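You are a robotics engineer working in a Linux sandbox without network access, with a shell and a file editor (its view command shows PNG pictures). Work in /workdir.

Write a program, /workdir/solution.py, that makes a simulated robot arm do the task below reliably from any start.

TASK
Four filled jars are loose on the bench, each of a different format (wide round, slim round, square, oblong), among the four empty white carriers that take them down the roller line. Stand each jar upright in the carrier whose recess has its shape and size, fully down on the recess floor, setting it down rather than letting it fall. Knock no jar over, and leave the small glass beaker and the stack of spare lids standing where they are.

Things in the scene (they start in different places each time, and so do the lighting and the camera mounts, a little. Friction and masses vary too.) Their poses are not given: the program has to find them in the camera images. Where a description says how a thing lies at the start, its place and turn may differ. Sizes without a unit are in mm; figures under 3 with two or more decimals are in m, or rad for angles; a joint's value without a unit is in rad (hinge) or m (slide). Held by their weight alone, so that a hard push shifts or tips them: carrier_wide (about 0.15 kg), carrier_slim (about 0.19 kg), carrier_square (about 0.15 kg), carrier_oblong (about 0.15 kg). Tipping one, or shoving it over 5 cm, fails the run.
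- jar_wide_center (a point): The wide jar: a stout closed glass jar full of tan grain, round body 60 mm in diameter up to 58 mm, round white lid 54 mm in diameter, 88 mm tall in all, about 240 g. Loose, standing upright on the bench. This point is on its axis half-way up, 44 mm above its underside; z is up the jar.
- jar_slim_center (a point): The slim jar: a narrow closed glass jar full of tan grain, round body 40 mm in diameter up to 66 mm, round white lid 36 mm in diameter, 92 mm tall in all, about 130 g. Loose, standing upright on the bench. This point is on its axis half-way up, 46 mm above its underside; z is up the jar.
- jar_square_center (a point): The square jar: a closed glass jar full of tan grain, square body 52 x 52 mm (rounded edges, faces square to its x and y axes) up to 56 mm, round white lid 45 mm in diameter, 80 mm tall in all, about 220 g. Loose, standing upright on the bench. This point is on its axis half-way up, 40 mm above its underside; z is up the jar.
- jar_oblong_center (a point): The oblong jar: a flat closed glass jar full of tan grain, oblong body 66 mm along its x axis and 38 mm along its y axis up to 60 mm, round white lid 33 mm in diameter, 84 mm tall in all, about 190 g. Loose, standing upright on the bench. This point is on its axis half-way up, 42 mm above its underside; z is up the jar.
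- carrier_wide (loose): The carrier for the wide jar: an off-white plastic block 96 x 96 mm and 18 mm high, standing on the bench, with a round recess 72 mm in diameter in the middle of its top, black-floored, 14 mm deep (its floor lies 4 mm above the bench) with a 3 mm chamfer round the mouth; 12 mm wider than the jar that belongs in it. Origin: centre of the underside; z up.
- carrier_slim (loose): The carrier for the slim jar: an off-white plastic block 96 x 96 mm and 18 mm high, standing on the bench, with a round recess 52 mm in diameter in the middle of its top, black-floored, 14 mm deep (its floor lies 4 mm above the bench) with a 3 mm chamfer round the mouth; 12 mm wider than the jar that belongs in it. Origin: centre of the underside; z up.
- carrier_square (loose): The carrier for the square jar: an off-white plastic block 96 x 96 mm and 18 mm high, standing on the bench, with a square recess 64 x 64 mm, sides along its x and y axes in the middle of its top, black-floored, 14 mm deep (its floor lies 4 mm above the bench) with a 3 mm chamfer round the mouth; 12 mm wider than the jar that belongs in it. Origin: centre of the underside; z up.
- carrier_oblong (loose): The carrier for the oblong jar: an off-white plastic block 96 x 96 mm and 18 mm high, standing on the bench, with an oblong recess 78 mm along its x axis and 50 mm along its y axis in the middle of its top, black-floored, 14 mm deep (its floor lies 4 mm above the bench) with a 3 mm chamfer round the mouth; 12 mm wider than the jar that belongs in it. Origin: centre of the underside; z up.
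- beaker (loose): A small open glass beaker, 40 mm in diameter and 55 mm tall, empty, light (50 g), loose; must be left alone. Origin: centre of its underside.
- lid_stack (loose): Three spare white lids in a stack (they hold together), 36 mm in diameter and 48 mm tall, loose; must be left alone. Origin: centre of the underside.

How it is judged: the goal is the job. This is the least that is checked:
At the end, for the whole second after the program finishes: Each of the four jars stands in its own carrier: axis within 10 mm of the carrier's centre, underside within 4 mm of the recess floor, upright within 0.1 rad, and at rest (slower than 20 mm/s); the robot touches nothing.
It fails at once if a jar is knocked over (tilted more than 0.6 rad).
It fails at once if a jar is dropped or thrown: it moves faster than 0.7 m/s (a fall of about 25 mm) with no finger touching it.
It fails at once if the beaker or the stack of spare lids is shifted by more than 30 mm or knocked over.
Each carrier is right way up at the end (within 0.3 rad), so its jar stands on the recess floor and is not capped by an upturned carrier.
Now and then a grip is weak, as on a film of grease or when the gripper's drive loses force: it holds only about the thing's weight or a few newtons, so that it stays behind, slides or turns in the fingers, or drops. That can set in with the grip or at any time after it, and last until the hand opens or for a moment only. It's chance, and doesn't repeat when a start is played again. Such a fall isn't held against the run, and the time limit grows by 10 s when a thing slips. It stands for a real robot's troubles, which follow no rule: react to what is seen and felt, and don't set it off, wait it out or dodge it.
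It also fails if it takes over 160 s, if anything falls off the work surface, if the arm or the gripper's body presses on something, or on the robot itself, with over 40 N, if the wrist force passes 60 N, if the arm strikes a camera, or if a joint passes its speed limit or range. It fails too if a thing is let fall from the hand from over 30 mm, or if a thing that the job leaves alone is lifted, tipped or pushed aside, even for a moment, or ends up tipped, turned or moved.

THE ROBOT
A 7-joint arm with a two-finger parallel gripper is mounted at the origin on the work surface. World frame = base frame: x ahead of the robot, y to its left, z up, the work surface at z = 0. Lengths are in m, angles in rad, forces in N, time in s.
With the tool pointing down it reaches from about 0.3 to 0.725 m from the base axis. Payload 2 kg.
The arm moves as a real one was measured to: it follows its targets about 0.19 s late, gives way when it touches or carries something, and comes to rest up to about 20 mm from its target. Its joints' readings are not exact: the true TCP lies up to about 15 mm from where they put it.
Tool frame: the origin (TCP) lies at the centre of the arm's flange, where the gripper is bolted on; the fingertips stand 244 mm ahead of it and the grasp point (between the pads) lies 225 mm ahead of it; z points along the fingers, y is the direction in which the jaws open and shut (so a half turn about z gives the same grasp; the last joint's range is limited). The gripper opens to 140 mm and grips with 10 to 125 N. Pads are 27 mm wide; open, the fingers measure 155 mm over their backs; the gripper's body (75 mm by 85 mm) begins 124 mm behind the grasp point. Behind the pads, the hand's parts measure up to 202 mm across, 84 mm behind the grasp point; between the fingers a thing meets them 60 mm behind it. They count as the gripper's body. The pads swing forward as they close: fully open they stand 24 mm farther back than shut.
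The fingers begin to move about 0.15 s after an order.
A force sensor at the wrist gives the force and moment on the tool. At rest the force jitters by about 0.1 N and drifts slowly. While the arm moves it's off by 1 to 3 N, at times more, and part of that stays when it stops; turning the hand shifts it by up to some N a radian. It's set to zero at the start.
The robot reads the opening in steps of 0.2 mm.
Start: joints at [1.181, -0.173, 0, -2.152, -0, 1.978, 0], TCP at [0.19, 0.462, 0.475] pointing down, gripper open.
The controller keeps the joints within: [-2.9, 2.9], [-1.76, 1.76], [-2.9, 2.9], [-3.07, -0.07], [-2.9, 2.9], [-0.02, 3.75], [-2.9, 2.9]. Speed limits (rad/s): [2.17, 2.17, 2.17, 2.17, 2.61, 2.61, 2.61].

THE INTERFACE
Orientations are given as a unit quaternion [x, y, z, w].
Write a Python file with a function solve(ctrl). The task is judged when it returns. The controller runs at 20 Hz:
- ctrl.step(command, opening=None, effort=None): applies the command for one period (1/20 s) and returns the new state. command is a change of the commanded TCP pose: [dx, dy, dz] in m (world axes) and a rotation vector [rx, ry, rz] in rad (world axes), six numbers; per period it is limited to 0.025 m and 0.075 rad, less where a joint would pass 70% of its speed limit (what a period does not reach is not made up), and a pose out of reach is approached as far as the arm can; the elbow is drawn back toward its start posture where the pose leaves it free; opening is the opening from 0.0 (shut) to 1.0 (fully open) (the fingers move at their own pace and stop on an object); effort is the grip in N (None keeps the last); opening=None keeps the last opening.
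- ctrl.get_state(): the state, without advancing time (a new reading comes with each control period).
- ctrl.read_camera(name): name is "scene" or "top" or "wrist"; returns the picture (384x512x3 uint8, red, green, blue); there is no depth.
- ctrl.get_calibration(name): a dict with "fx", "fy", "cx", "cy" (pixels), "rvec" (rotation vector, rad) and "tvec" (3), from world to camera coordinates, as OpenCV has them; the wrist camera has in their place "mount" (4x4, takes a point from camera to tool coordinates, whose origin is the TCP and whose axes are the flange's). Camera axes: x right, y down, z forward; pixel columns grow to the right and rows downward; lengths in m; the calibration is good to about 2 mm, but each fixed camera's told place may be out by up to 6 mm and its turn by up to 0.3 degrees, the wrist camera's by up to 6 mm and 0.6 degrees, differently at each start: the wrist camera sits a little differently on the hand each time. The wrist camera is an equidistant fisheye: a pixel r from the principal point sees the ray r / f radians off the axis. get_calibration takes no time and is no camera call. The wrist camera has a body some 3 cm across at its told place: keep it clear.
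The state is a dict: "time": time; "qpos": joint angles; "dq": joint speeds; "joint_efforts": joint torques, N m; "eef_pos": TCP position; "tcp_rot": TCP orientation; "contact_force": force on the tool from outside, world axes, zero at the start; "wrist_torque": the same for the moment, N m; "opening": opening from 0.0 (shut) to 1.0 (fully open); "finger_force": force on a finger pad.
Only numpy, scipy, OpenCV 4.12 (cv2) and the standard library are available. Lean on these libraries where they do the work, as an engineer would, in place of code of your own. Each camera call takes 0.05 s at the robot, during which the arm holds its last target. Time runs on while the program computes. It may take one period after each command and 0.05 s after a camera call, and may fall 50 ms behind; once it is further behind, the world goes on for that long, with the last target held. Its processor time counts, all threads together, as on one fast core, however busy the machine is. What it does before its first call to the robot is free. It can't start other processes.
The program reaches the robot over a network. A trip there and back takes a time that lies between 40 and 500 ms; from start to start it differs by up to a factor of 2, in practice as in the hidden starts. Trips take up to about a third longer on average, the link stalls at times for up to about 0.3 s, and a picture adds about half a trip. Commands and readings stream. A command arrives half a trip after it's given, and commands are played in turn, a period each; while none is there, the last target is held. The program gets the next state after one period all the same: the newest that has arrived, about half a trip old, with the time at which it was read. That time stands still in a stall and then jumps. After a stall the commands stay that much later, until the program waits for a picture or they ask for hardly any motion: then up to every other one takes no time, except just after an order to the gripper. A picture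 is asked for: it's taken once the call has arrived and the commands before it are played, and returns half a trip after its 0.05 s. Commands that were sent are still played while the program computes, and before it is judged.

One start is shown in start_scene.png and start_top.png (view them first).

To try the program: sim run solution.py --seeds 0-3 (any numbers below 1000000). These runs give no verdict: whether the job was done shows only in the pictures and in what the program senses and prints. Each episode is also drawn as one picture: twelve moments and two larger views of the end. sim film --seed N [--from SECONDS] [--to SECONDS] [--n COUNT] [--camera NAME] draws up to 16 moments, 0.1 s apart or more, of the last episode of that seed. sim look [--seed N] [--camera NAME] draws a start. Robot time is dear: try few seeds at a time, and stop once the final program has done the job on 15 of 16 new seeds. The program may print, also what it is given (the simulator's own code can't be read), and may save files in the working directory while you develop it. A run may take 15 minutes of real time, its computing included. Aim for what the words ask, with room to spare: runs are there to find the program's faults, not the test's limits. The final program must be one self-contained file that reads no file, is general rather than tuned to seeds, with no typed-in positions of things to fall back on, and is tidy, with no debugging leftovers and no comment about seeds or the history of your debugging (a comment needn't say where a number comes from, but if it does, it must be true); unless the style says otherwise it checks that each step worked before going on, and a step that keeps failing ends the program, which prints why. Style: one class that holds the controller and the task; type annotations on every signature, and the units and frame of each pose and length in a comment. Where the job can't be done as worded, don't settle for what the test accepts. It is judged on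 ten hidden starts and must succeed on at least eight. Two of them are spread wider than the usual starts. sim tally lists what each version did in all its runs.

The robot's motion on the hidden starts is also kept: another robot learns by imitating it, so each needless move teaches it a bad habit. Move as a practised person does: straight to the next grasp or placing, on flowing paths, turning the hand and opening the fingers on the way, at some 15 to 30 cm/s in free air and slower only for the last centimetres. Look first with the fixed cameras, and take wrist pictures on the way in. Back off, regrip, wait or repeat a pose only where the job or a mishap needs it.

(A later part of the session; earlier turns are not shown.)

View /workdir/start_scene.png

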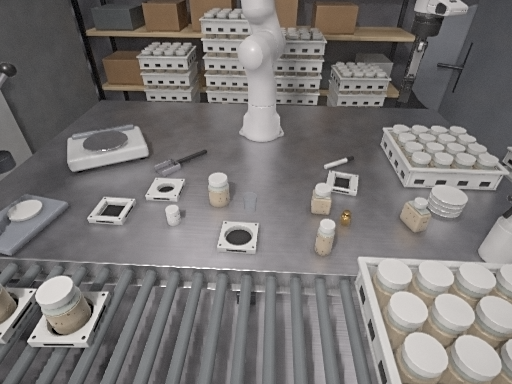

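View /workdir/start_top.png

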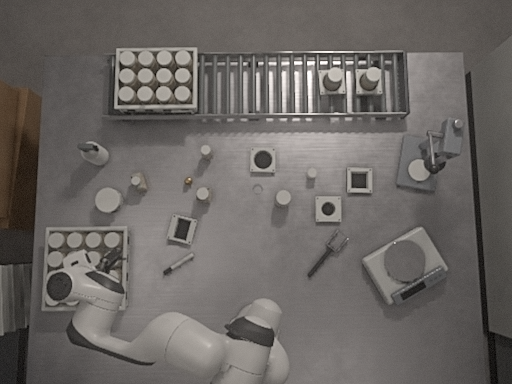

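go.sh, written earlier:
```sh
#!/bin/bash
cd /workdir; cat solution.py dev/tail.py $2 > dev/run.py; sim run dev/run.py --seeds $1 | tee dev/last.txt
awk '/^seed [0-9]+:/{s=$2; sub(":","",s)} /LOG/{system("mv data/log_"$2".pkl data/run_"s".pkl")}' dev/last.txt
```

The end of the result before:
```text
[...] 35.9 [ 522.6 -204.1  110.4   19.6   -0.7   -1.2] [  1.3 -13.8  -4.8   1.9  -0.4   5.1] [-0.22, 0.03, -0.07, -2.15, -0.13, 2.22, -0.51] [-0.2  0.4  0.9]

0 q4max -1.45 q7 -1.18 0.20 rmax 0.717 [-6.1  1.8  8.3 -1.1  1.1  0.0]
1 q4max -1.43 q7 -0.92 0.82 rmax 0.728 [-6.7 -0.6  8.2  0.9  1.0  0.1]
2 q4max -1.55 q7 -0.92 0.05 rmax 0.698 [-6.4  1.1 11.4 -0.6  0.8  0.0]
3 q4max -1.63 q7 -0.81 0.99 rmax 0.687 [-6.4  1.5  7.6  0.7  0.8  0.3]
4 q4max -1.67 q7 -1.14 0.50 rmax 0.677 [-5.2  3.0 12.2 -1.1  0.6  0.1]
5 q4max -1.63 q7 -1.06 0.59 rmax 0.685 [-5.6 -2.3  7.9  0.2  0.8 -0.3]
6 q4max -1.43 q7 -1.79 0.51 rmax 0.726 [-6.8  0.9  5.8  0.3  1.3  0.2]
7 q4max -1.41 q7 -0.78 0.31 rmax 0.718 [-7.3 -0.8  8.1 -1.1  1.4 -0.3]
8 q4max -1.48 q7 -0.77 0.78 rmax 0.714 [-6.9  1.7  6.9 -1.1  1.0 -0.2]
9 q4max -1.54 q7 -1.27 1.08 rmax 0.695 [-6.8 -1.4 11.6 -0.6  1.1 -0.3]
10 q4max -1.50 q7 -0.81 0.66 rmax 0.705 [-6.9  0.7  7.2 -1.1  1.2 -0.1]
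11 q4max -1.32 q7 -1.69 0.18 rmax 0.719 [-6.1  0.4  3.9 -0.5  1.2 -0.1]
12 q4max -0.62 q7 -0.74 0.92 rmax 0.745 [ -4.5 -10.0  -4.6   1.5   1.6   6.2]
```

```bash
cd /workdir && wc -l solution.py && sed -n 1,560p solution.py
```

```bash
cd /workdir && sed -n 560,1100p solution.py
```

```bash
cd /workdir && cat dev/go.sh; cat dev/drop.py; ls dev; cat dev/tail.py 2>/dev/null; sim tally
```

```text
1097 solution.py
"""Stand four jars, each in the carrier of its format.

The fixed cameras map the bench by matching outlines of the known shapes. On the way in to each
grasp and each placing, one wrist picture locates the hand in that map (and the jar in the hand),
and the last centimetres are servoed on the arm's readings and its wrist force.

Frames (lengths in m, angles in rad):
  arm   the base frame, as the joint readings have it
  map   the base frame, as the top camera has it; the bench is at z = 0
  hand  origin between the shut fingertips, x along the tool's x, z back up the fingers
A "pose" is a 4x4 matrix. A "stance" is the hand's pose as x, y, z, then yaw, pitch and roll
about the fixed z, y and x axes; pitch and roll are 0 with the fingers pointing down.
"""
from __future__ import annotations

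import itertools
from dataclasses import dataclass, replace
from functools import lru_cache
from typing import Any, Callable, NamedTuple, Sequence

import cv2
import numpy as np
from scipy import ndimage
from scipy.interpolate import PchipInterpolator
from scipy.optimize import linear_sum_assignment
from scipy.spatial.transform import Rotation

Array = np.ndarray


# ---------------------------------------------------------------- things and their shapes

class Prism(NamedTuple):
    """An upright prism with a rounded-rectangle section; m, in its owner's frame."""
    half_x: float
    half_y: float
    corner: float
    bottom: float
    top: float


@dataclass
class Thing:
    """A thing that was seen."""
    kind: str
    pose: Array         # m; the map frame, or the hand frame for a held jar
    score: float = 0.0  # how well its outline matched, from about 0 to 1


def cylinder(diameter: float, bottom: float, top: float) -> Prism:
    """A round prism; m, in its owner's frame."""
    return Prism(diameter / 2, diameter / 2, diameter / 2, bottom, top)


BLOCK = Prism(0.048, 0.048, 0.0005, 0.0, 0.018)
FLOOR = 0.004   # m, carrier frame: height of the recess floor
THROAT = 0.015  # m, carrier frame: height of the foot of the chamfer
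DOT = 0.041     # m, carrier frame: |x| and |y| of the four black corner dots

# The solids of each kind of thing; m, in its own frame, from the centre of its underside.
# Jars: body and lid. Carriers: block and recess.
SOLIDS: dict[str, tuple[Prism, ...]] = {
    "jar_wide": (cylinder(0.060, 0, 0.058), cylinder(0.054, 0.074, 0.088)),
    "jar_slim": (cylinder(0.040, 0, 0.066), cylinder(0.036, 0.078, 0.092)),
    "jar_square": (Prism(0.026, 0.026, 0.008, 0, 0.056), cylinder(0.045, 0.067, 0.080)),
    "jar_oblong": (Prism(0.033, 0.019, 0.008, 0, 0.060), cylinder(0.033, 0.070, 0.084)),
    "carrier_wide": (BLOCK, cylinder(0.072, FLOOR, THROAT)),
    "carrier_slim": (BLOCK, cylinder(0.052, FLOOR, THROAT)),
    "carrier_square": (BLOCK, Prism(0.032, 0.032, 0.0015, FLOOR, THROAT)),
    "carrier_oblong": (BLOCK, Prism(0.039, 0.025, 0.0015, FLOOR, THROAT)),
    "brass_weight": (cylinder(0.030, 0, 0.045),),
    "lid_stack": (cylinder(0.036, 0, 0.048),),
    "beaker": (cylinder(0.040, 0, 0.055),),
}
FORMATS = ("wide", "slim", "square", "oblong")
JARS = tuple("jar_" + name for name in FORMATS)
CARRIERS = tuple("carrier_" + name for name in FORMATS)
CARRIER_OF = dict(zip(JARS, CARRIERS))


def height_of(kind: str) -> float:
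    """A thing's height (m) above its underside."""
    return max(solid.top for solid in SOLIDS[kind])


def symmetry(kind: str) -> float:
    """The least turn (rad) after which a thing looks the same; 0 if it is round."""
    if kind.endswith("oblong"):
        return np.pi
    return np.pi / 2 if kind.endswith("square") or kind in CARRIERS else 0.0


def inset(prism: Prism, by: float) -> Prism:
    """The prism with its sides moved inward (m)."""
    return prism._replace(half_x=prism.half_x - by, half_y=prism.half_y - by, corner=prism.corner - by)


def distance_to(prism: Prism, points: Array) -> Array:
    """Signed distance (m) of points in the prism's frame from its section, negative inside."""
    x = np.abs(points[..., 0]) - prism.half_x + prism.corner
    y = np.abs(points[..., 1]) - prism.half_y + prism.corner
    return np.hypot(np.maximum(x, 0), np.maximum(y, 0)) + np.minimum(np.maximum(x, y), 0) - prism.corner


def gap_to(thing: Thing, points: Array) -> Array:
    """Level distance (m) of points from a standing thing's side; both in the map frame."""
    return distance_to(SOLIDS[thing.kind][0], apply(np.linalg.inv(thing.pose), points))


def support(prism: Prism, directions: Array) -> Array:
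    """The section's outermost points (m, prism frame) along unit xy directions."""
    core = np.array([prism.half_x, prism.half_y]) - prism.corner
    return np.sign(directions) * core + prism.corner * directions


# ---------------------------------------------------------------- poses

def rigid(rotation: Rotation, position: Sequence[float]) -> Array:
    """The pose with this orientation and position (m) in the parent frame."""
    pose = np.eye(4)
    pose[:3, :3], pose[:3, 3] = rotation.as_matrix(), position
    return pose


def upright(position: Sequence[float], yaw: float = 0.0) -> Array:
    """The pose at a position (m) and a turn about z (rad) in the parent frame."""
    return rigid(Rotation.from_rotvec([0, 0, yaw]), position)


def pose_of(stance: Array) -> Array:
    """A stance as a pose (m) in the same frame."""
    return rigid(Rotation.from_euler("zyx", stance[3:]), stance[:3])


def stance_of(pose: Array) -> Array:
    """A pose as a stance (m, rad) in the same frame."""
    return np.r_[pose[:3, 3], Rotation.from_matrix(pose[:3, :3]).as_euler("zyx")]


def apply(pose: Array, points: Array) -> Array:
    """Points (m) taken from a pose's own frame to its parent frame."""
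    return points @ pose[:3, :3].T + pose[:3, 3]


def yaw_of(pose: Array) -> float:
    """The heading (rad) of a pose's x axis in its parent frame."""
    return float(np.arctan2(pose[1, 0], pose[0, 0]))


def wrap(angle: float, period: float) -> float:
    """The angle (rad) less the nearest whole number of periods; 0 if the period is 0."""
    return (angle + period / 2) % period - period / 2 if period else 0.0


def grid(*axes: Sequence[float]) -> Array:
    """Every combination of the axes' values, one to a row."""
    return np.stack(np.meshgrid(*axes, indexing="ij"), axis=-1).reshape(-1, len(axes))


def span(reach: float, step: float) -> Array:
    """Values from -reach to reach, a step apart."""
    count = round(reach / step)
    return np.arange(-count, count + 1) * step


def level_shifts(reach: float, step: float) -> Array:
    """Shifts (m) on a square grid in the xy plane."""
    return grid(span(reach, step), span(reach, step), [0.0])


# ---------------------------------------------------------------- the gripper

HAND_IN_TOOL = rigid(Rotation.from_rotvec([np.pi, 0, 0]), (0, 0, 0.244))  # m, tool frame
TOOL_IN_HAND = np.linalg.inv(HAND_IN_TOOL)                                # m, hand frame
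FULL_GAP = 0.140        # m between the pads, fully open
PAD_HALF = 0.0135       # m, half a pad's width, along the hand's x
PAD_THICKNESS = 0.007   # m, along the hand's y


def tip_height(gap: float) -> float:
    """z (m, hand frame) of the fingertips at a gap (m): they swing back as they open."""
    return 0.1 - float(np.sqrt(0.1 ** 2 - (gap / 2 - 0.005) ** 2))


def gripper_parts(gap: float) -> list[Array]:
    """Corners (m, hand frame) of convex parts that enclose the gripper at a gap (m)."""
    inner, tip = gap / 2, tip_height(gap)
    pad = grid([-PAD_HALF, PAD_HALF], [inner, inner + PAD_THICKNESS], [tip, tip + 0.065])
    links = np.vstack([grid([-0.016, 0.016], [inner + 0.004, inner + 0.045], [tip + 0.058]),
                       grid([-0.018, 0.018], [0.012, 0.09], [0.135])])
    palm = grid([-0.02, 0.04], [-0.03, 0.03], [0.14])
    return [pad, links, pad * (1, -1, 1), links * (1, -1, 1), palm]


# ---------------------------------------------------------------- outlines
# An outline has a row for each sample of an edge: its point (3, m), its tangent (3, anticlockwise
# round the inside as the camera sees it) and the weights of three cues: a step in brightness
# either way, a dark inside, a tan inside.

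STEP, DARK, TAN, LID = (1.0, 0.0, 0.0), (0.0, 1.0, 0.0), (0.0, 0.0, 1.0), (0.75, 0.0, 0.25)


def samples(points: Array, tangents: Array, cue: Sequence[float]) -> Array:
    """Outline rows for points (m) and tangents in one frame."""
    rows = np.empty((len(points), 9))
    rows[:, :3], rows[:, 3:6], rows[:, 6:] = points, tangents, cue
    return rows


def moved(rows: Array, pose: Array) -> Array:
    """An outline taken from a pose's own frame to its parent frame (m)."""
    return np.hstack([apply(pose, rows[:, :3]), rows[:, 3:6] @ pose[:3, :3].T, rows[:, 6:]])


@lru_cache(maxsize=None)
def rim(prism: Prism, height: float, cue: tuple[float, ...], count: int) -> Array:
    """Evenly spaced samples round a prism at a height (m, prism frame)."""
    angles = np.linspace(0, 2 * np.pi, 129) + np.pi / 128
    corners = support(prism, np.c_[np.cos(angles), np.sin(angles)])
    arc = np.r_[0, np.cumsum(np.linalg.norm(np.diff(corners, axis=0), axis=1))]
    along = (np.arange(count) + 0.5) / count * arc[-1]
    x, y, normal = (np.interp(along, arc, values) for values in (*corners.T, angles))
    return samples(np.c_[x, y, np.full(count, height)], np.c_[-np.sin(normal), np.cos(normal), 0 * x], cue)


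def faces(rows: Array, eye: Array) -> Array:
    """Which samples of a rim lie on a side that faces the eye (m, same frame)."""
    sight = eye - rows[:, :3]
    return sight[:, 0] * rows[:, 4] - sight[:, 1] * rows[:, 3] > 0


def flanks(prism: Prism, eye: Array, cue: Sequence[float], count: int) -> Array:
    """The two upright silhouette edges of a prism seen from the eye (m, prism frame)."""
    heights = prism.bottom + (np.arange(count) + 0.5) / count * (prism.top - prism.bottom)
    spread = np.arccos(prism.half_y / max(np.hypot(eye[0], eye[1]), prism.half_y))
    edges = []
    for side in (1, -1):
        angle = np.arctan2(eye[1], eye[0]) + side * spread
        rows = samples(heights[:, None], np.array([0, 0, side]), cue)
        rows[:, :2] = support(prism, np.array([np.cos(angle), np.sin(angle)]))
        edges.append(rows)
    return np.vstack(edges)


def sight_at(points: Array, eye: Array, heights: Array | float) -> Array:
    """Where the lines from the eye to the points cross the given z; all m, one frame."""
    return points + (eye - points) * ((heights - points[:, 2]) / (eye[2] - points[:, 2]))[..., None]


def covers(prism: Prism, points: Array, eye: Array) -> Array:
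    """Which points a prism hides from the eye; all m, prism frame."""
    heights = np.linspace(prism.bottom, prism.top, 6)[:, None]
    inside = distance_to(prism, sight_at(points, eye, heights)) < 0.001
    return (inside & (heights > points[:, 2])).any(axis=0)


def carrier_outline(kind: str, eye: Array) -> Array:
    """A carrier's top edge, black floor and dots as seen from the eye; m, carrier frame."""
    black = inset(SOLIDS[kind][1], 0.001)
    floor, throat = rim(black, FLOOR, DARK, 40), rim(black, THROAT, DARK, 40)
    floor = floor[distance_to(black, sight_at(floor[:, :3], eye, THROAT)) < 0]
    throat = throat[distance_to(black, sight_at(throat[:, :3], eye, FLOOR)) < 0]
    dot = rim(cylinder(0.006, 0, 0), BLOCK.top, DARK, 6)
    dots = [dot + (x, y, 0, 0, 0, 0, 0, 0, 0) for x in (-DOT, DOT) for y in (-DOT, DOT)]
    return np.vstack([rim(BLOCK, BLOCK.top, STEP, 48), floor, throat, *dots])


def jar_outline(kind: str, eye: Array) -> Array:
    """A jar's band of grain, glass shoulder and lid as seen from the eye; m, jar frame."""
    body, lid = SOLIDS[kind]
    grain, lid = inset(body, -0.001)._replace(bottom=0.003, top=body.top - 0.004), inset(lid, 0.0004)
    foot, crown = rim(grain, grain.bottom, TAN, 32), rim(grain, grain.top, TAN, 40)
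    edges = [foot[faces(foot, eye)], flanks(grain, eye, TAN, 7)]
    if symmetry(kind):  # from above, a flat-sided jar shows a ring of grain all round its shoulder
        shoulder = rim(inset(body, 0.005), body.top + 0.003, TAN, 40)
        from_side = eye[2] < 1.5 * np.hypot(eye[0], eye[1])
        edges.append(crown[~faces(crown, eye)])
    else:
        shoulder, from_side = rim(inset(body, 0.0005), body.top + 0.001, TAN, 32), True
    shoulder = shoulder[faces(shoulder, eye)] if from_side else shoulder
    edges = np.vstack([*edges, shoulder * (1, 1, 1, -1, -1, -1, 1, 1, 1)])
    skirt = rim(lid, lid.bottom, STEP, 24)
    return np.vstack([edges[~covers(lid, edges[:, :3], eye)], skirt[faces(skirt, eye)],
                      flanks(lid, eye, STEP, 2), rim(lid, lid.top, LID, 32)])


def bystander_outline(kind: str, eye: Array) -> Array:
    """The silhouette and top of a plain cylinder as seen from the eye; m, its own frame."""
    body, cue = SOLIDS[kind][0], TAN if kind == "brass_weight" else STEP
    foot = rim(body, 0.002, cue, 16)
    return np.vstack([foot[faces(foot, eye)], flanks(body, eye, cue, 5), rim(body, body.top, cue, 16)])


def fingertip_outline(gap: float) -> Array:
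    """The pads' edges as the wrist camera sees them at a gap (m); hand frame."""
    inner, outer, tip = gap / 2, gap / 2 + PAD_THICKNESS, tip_height(gap)
    corners = np.array([[PAD_HALF, inner, tip + 0.03], [PAD_HALF, inner, tip], [-PAD_HALF, inner, tip],
                        [-PAD_HALF, outer, tip], [-PAD_HALF, outer, tip + 0.03]])
    edges = []
    for chain in (corners, corners * (1, -1, 1)):
        for start, end in zip(chain, chain[1:]):
            points = np.linspace(start, end, 10)[1:-1]
            edges.append(samples(points, (end - start) / np.linalg.norm(end - start), STEP))
    return np.vstack(edges)


# ---------------------------------------------------------------- matching outlines to pictures

@dataclass
class View:
    """A picture, ready for matching, and the camera that took it."""
    lens: dict[str, Any]  # the camera's calibration
    pose: Array           # m; the camera in the map frame, or in the hand frame
    slopes: Array         # per pixel: contrast-normalised gradients of brightness and warmth
    brightness: Array     # per pixel: log of the grey level
    warmth: Array         # per pixel: log of red over blue
    clear: Array          # per pixel: 1 where neither the border nor the gripper is in the way


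Evidence = Sequence[tuple[View, Array]]  # views in one frame, each with an outline in that frame
NO_SHIFT = np.zeros((1, 3))


def make_view(picture: Array, lens: dict[str, Any], pose: Array) -> View:
    """Prepare a picture from a camera at a pose (m, map or hand frame)."""
    red, green, blue = cv2.split(cv2.GaussianBlur(picture.astype(np.float32) + 20, (0, 0), 0.8))
    grey, warmth = (red + green + blue) / 3, cv2.log(red / blue)
    slopes = []
    for channel, noise in ((grey, 0.012 * cv2.blur(grey, (7, 7))), (warmth, 0.008)):
        du, dv = (cv2.Sobel(channel, -1, *order, scale=1 / 8) for order in ((1, 0), (0, 1)))
        contrast = cv2.sqrt(2 * cv2.blur(du * du + dv * dv, (7, 7)) + noise ** 2)
        slopes += [du / contrast, dv / contrast]
    clear = np.zeros(grey.shape, np.uint8)
    clear[3:-3, 3:-3] = 1
    return View(lens, pose, cv2.merge(slopes), cv2.log(grey), warmth, clear)


def project(view: View, points: Array) -> Array:
    """Pixels (column, row) of points (m, the view's frame)."""
    local = ((points - view.pose[:3, 3]) @ view.pose[:3, :3]).astype(np.float32)
    x, y, z = local[..., 0], local[..., 1], local[..., 2]
    lens = view.lens
    if "mount" in lens:  # the wrist camera's fisheye
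        off_axis = np.sqrt(x * x + y * y) + 1e-9
        z = off_axis / np.arctan2(off_axis, z)
    return np.stack([lens["fx"] * x / z + lens["cx"], lens["fy"] * y / z + lens["cy"]], axis=-1)


def lookup(image: Array, pixels: Array) -> Array:
    """An image's values at a table of pixels; 0 outside it."""
    return cv2.remap(image, pixels.astype(np.float32), None, cv2.INTER_LINEAR)


def outline(thing: Thing, view: View, others: Sequence[Thing] = ()) -> Array:
    """The thing's edges (m, the view's frame) that show in the view, behind no other jar."""
    eye = view.pose[:3, 3]
    model = carrier_outline if thing.kind in CARRIERS else jar_outline if thing.kind in JARS else bystander_outline
    rows = moved(model(thing.kind, apply(np.linalg.inv(thing.pose), eye)), thing.pose)
    rows = rows[lookup(view.clear, project(view, rows[None, :, :3]))[0] > 0]
    for other in others:
        if len(rows) and other.kind in JARS and other.kind != thing.kind:
            inverse = np.linalg.inv(other.pose)
            for solid in SOLIDS[other.kind]:
                rows = rows[~covers(solid, apply(inverse, rows[:, :3]), apply(inverse, eye))]
    return rows


def edge_normals(view: View, rows: Array) -> tuple[Array, Array, Array]:
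    """Pixels of an outline, their outward unit normals, and weights that fade end-on edges."""
    pixels = project(view, rows[:, :3])
    along = project(view, rows[:, :3] + 0.001 * rows[:, 3:6]) - pixels
    length = np.linalg.norm(along, axis=1) + 1e-9
    full = view.lens["fx"] * 0.001 / np.linalg.norm(rows[:, :3] - view.pose[:3, 3], axis=1)
    return pixels, along[:, ::-1] * (-1, 1) / length[:, None], np.minimum(1.4 * length / full, 1)


def response(view: View, rows: Array, pixels: Array, normals: Array) -> Array:
    """How strongly the picture shows each sample's edge at pixels (trials x samples x 2)."""
    light_u, light_v, warm_u, warm_v = cv2.split(lookup(view.slopes, pixels))
    u, v = normals.T.astype(np.float32)
    step, dark, tan = rows[:, 6:].T.astype(np.float32)
    light, light_askew = light_u * u + light_v * v, np.abs(light_u * v - light_v * u)
    warm, warm_askew = warm_u * u + warm_v * v, np.abs(warm_u * v - warm_v * u)
    return np.maximum(step * np.abs(light) + dark * light - (step + dark) * light_askew
                      - tan * (warm + warm_askew), -0.2)


def match(evidence: Evidence, shifts: Array) -> Array:
    """The mean edge response of the outlines for each shift (m, the views' frame)."""
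    total, weight = np.zeros(len(shifts)), 5.0
    for view, rows in evidence:
        if len(rows):
            _, normals, weights = edge_normals(view, rows)
            total += np.concatenate([
                response(view, rows, project(view, rows[:, :3] + batch[:, None]), normals) @ weights
                for batch in np.array_split(shifts, len(shifts) // 500 + 1)])
            weight += weights.sum()
    return total / weight


def align(evidence: Evidence, pivot: Array, sigma: Sequence[float],
          reaches: Sequence[float] = (2.5, 1.5, 1.5)) -> Array:
    """The small motion (a pose in the views' frame) that lays outlines on the nearest edges.

    sigma is its expected size: along x, y, z (m), then about them (rad) through the pivot (m).
    Each Gauss-Newton round looks for the edges anew, within one of the reaches (pixels).
    """
    def motion(values: Array) -> Array:
        """The pose (m) for six values in units of sigma."""
        turn = Rotation.from_rotvec(values[3:] * sigma[3:])
        return rigid(turn, pivot + values[:3] * sigma[:3] - turn.apply(pivot))

    evidence = [(view, rows) for view, rows in evidence if len(rows)]
    nudges = [motion(0.1 * unit) for unit in np.eye(6)]
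    estimate = np.zeros(6)
    for reach in reaches:
        hessian, gradient = np.eye(6), -estimate
        offsets = span(reach, 0.25)
        for view, rows in evidence:
            rows = moved(rows, motion(estimate))
            pixels, normals, weights = edge_normals(view, rows)
            profile = response(view, rows, pixels + offsets[:, None, None] * normals, normals)
            peak = profile.max(axis=0)
            crest = np.maximum(profile - 0.7 * peak, 0) + 1e-9
            found = offsets @ crest / crest.sum(axis=0)
            weights = weights * np.clip(peak, 0, 1) ** 2 / (1 + (2 * found / reach) ** 2)
            nudged = project(view, np.array([apply(nudge, rows[:, :3]) for nudge in nudges]))
            jacobian = ((nudged - pixels) * normals).sum(axis=2) / 0.1
            hessian = hessian + (jacobian * weights) @ jacobian.T
            gradient = gradient + (jacobian * weights) @ found
        estimate = estimate + np.linalg.solve(hessian, gradient)
    return motion(estimate)


def fit(trials: Sequence[Thing], views: Sequence[View], shifts: Array, others: Sequence[Thing] = (),
        sigma: Sequence[float] = (0.004, 0.004, 0, 0, 0, 0.1)) -> Thing:
    """The best of trial poses, each tried at all shifts (m, the views' frame), finely aligned."""
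    def evidence(thing: Thing) -> Evidence:
        """The thing's outline (m, the views' frame) in each view."""
        return [(view, outline(thing, view, others)) for view in views]

    scores = np.array([match(evidence(trial), shifts) for trial in trials])
    trial, shift = np.unravel_index(scores.argmax(), scores.shape)
    best = Thing(trials[trial].kind, upright(shifts[shift]) @ trials[trial].pose)
    seen = evidence(best)
    motion = align(seen, best.pose[:3, 3], sigma)
    score = match([(view, moved(rows, motion)) for view, rows in seen], NO_SHIFT)[0]
    return Thing(best.kind, motion @ best.pose, float(score))


def turned(thing: Thing, reach: float = np.pi, step: float = np.pi / 16) -> list[Thing]:
    """The thing in each distinct turn about its own z within a reach, a step apart (rad)."""
    turns = span(min(reach, symmetry(thing.kind) / 2), step)
    return [Thing(thing.kind, thing.pose @ upright((0, 0, 0), turn)) for turn in turns]


def register(view: View, rows: Array, shifts: Array, pivot: Array, sigma: Sequence[float]) -> tuple[View, float]:
    """The view with its camera moved so that an outline (m, map frame) fits, and how well it does."""
    sparse = rows[::len(rows) // 120 + 1]
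    shift = upright(shifts[match([(view, sparse)], shifts).argmax()])
    motion = align([(view, moved(rows, shift))], pivot, sigma, (4, 3, 2, 1.5, 1.5)) @ shift
    view = replace(view, pose=np.linalg.inv(motion) @ view.pose)
    return view, float(match([(view, rows)], NO_SHIFT)[0])


# ---------------------------------------------------------------- searching the bench

BENCH_X, BENCH_Y = np.arange(0.2, 0.76, 0.004), np.arange(-0.6, 0.6, 0.004)  # m, map frame
BENCH = grid(BENCH_X, BENCH_Y, [0.0])                                        # its cells
WITHIN_REACH = np.abs(np.linalg.norm(BENCH, axis=1) - 0.53) < 0.24


def peaks(scores: Array, count: int) -> Array:
    """Places (m, map frame) of the highest local maxima of scores given for the BENCH cells."""
    table = scores.reshape(len(BENCH_X), len(BENCH_Y))
    cells = np.flatnonzero((table == ndimage.maximum_filter(table, 15)).ravel() & WITHIN_REACH)
    return BENCH[cells[np.argsort(-scores[cells])[:count]]]


def from_above(view: View, image: Array, height: float) -> Array:
    """An image of a view resampled on the BENCH cells, raised to a height (m, map frame)."""
    return lookup(image, project(view, BENCH + (0, 0, height)).reshape(len(BENCH_X), len(BENCH_Y), 2))


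def bench_gaps(things: Sequence[Thing]) -> Array:
    """Each BENCH cell's distance (m) from the nearest of the things (map frame)."""
    return np.min([gap_to(thing, BENCH) for thing in things], axis=0)


def assign(kinds: Sequence[str], places: Array, views: Sequence[View], others: Sequence[Thing] = ()) -> list[Thing]:
    """Share out candidate places (m, map frame) among kinds of things by how well each fits."""
    shifts = level_shifts(0.006, 0.003)
    fits = [[fit(turned(Thing(kind, upright(place))), views, shifts, others) for place in places] for kind in kinds]
    scores = np.array([[thing.score for thing in row] for row in fits])
    return [fits[row][column] for row, column in zip(*linear_sum_assignment(scores, maximize=True))]


def find_carriers(top: View) -> list[Thing]:
    """The four carriers (map frame): dark patches ringed with white, told apart by outline."""
    plan = from_above(top, top.brightness, BLOCK.top)
    ring = cv2.circle(np.zeros((25, 25), np.uint8), (12, 12), 11, 1)
    contrast = cv2.erode(cv2.dilate(plan, np.ones((3, 3))), ring) - cv2.blur(plan, (9, 9))
    places = peaks(cv2.GaussianBlur(np.maximum(contrast, 0), (0, 0), 2).ravel(), 6)
    return assign(CARRIERS, places, [top])


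def grain_map(view: View) -> Array:
    """For each BENCH cell, how tan the view is just above it, from 0 to 1."""
    warmth = cv2.blur(view.warmth - np.median(view.warmth), (5, 5))
    return np.clip(from_above(view, warmth, 0.02).ravel() / 0.2, 0, 1)


def lid_map(kind: str, views: Sequence[View], cells: Array) -> Array:
    """For the chosen BENCH cells, how well the lid of a jar standing there shows; 0 for the rest."""
    middle, scores = BENCH[cells].mean(axis=0), np.zeros(len(BENCH))
    lid = moved(rim(SOLIDS[kind][-1], height_of(kind), LID, 16), upright(middle))
    scores[cells] = match([(view, lid) for view in views], BENCH[cells] - middle)
    return scores


def find_jars(top: View, scene: View, carriers: Sequence[Thing]) -> list[Thing]:
    """The four jars (map frame): a lid seen by both cameras, over tan grain seen from the side.

    The stack of lids competes for its own place. Doubtful jars are sought again, allowing for
    what the sure ones hide.
    """
    views, kinds = [top, scene], [*JARS, "lid_stack"]
    free = WITHIN_REACH & (bench_gaps(carriers) > 0.015)
    lids = np.max([lid_map(kind, views, free) for kind in JARS], axis=0)
    jars = assign(JARS, peaks(lids + 0.3 * grain_map(scene) * free, 6), views)
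    sure = [jar for jar in jars if jar.score > 0.36]
    if len(sure) < len(JARS):
        free &= bench_gaps([*carriers, *sure]) > 0.02
        doubtful = [kind for kind in kinds if kind not in [jar.kind for jar in sure]]
        lids = np.max([lid_map(kind, views, free) for kind in doubtful], axis=0)
        found = sure + assign(doubtful, peaks(lids + 0.1 * grain_map(scene) * free, 10), views, sure)
        jars = [thing for kind in JARS for thing in found if thing.kind == kind]
    return [fit(turned(jar), views, level_shifts(0.004, 0.002), jars) for jar in jars]


def resting_poses(place: Array, carriers: Sequence[Thing]) -> list[Array]:
    """How a jar can stand about a place: on the bench, or in, on or aslant a carrier; m, map frame."""
    if min(gap_to(carrier, place) for carrier in carriers) > 0.03:
        return [upright(place)]
    poses = [upright(place + (0, 0, height)) for height in (0.0, FLOOR, BLOCK.top)]
    for heading in np.arange(8) * np.pi / 4:
        slant = Rotation.from_rotvec(0.25 * np.array([np.cos(heading), np.sin(heading), 0]))
        poses.append(rigid(slant, place + (0, 0, 0.05)) @ upright((0, 0, -0.04)))
    return poses


def find_stray(kind: str, near: Array, views: Sequence[View], others: Sequence[Thing]) -> Thing:
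    """The likeliest pose of a jar that stands near a place (m) among other things; map frame."""
    jars, carriers = ([thing for thing in others if thing.kind in kinds] for kinds in (JARS, CARRIERS))
    near = near * (1, 1, 0)
    free = (np.linalg.norm(BENCH - near, axis=1) < 0.17) & (bench_gaps(jars) > 0.012)
    scores = lid_map(kind, views, free) + 0.4 * np.min([grain_map(view) for view in views], axis=0) * free
    best = Thing(kind, upright(near))
    for place in peaks(scores, 2):
        for pose in resting_poses(place, carriers):
```

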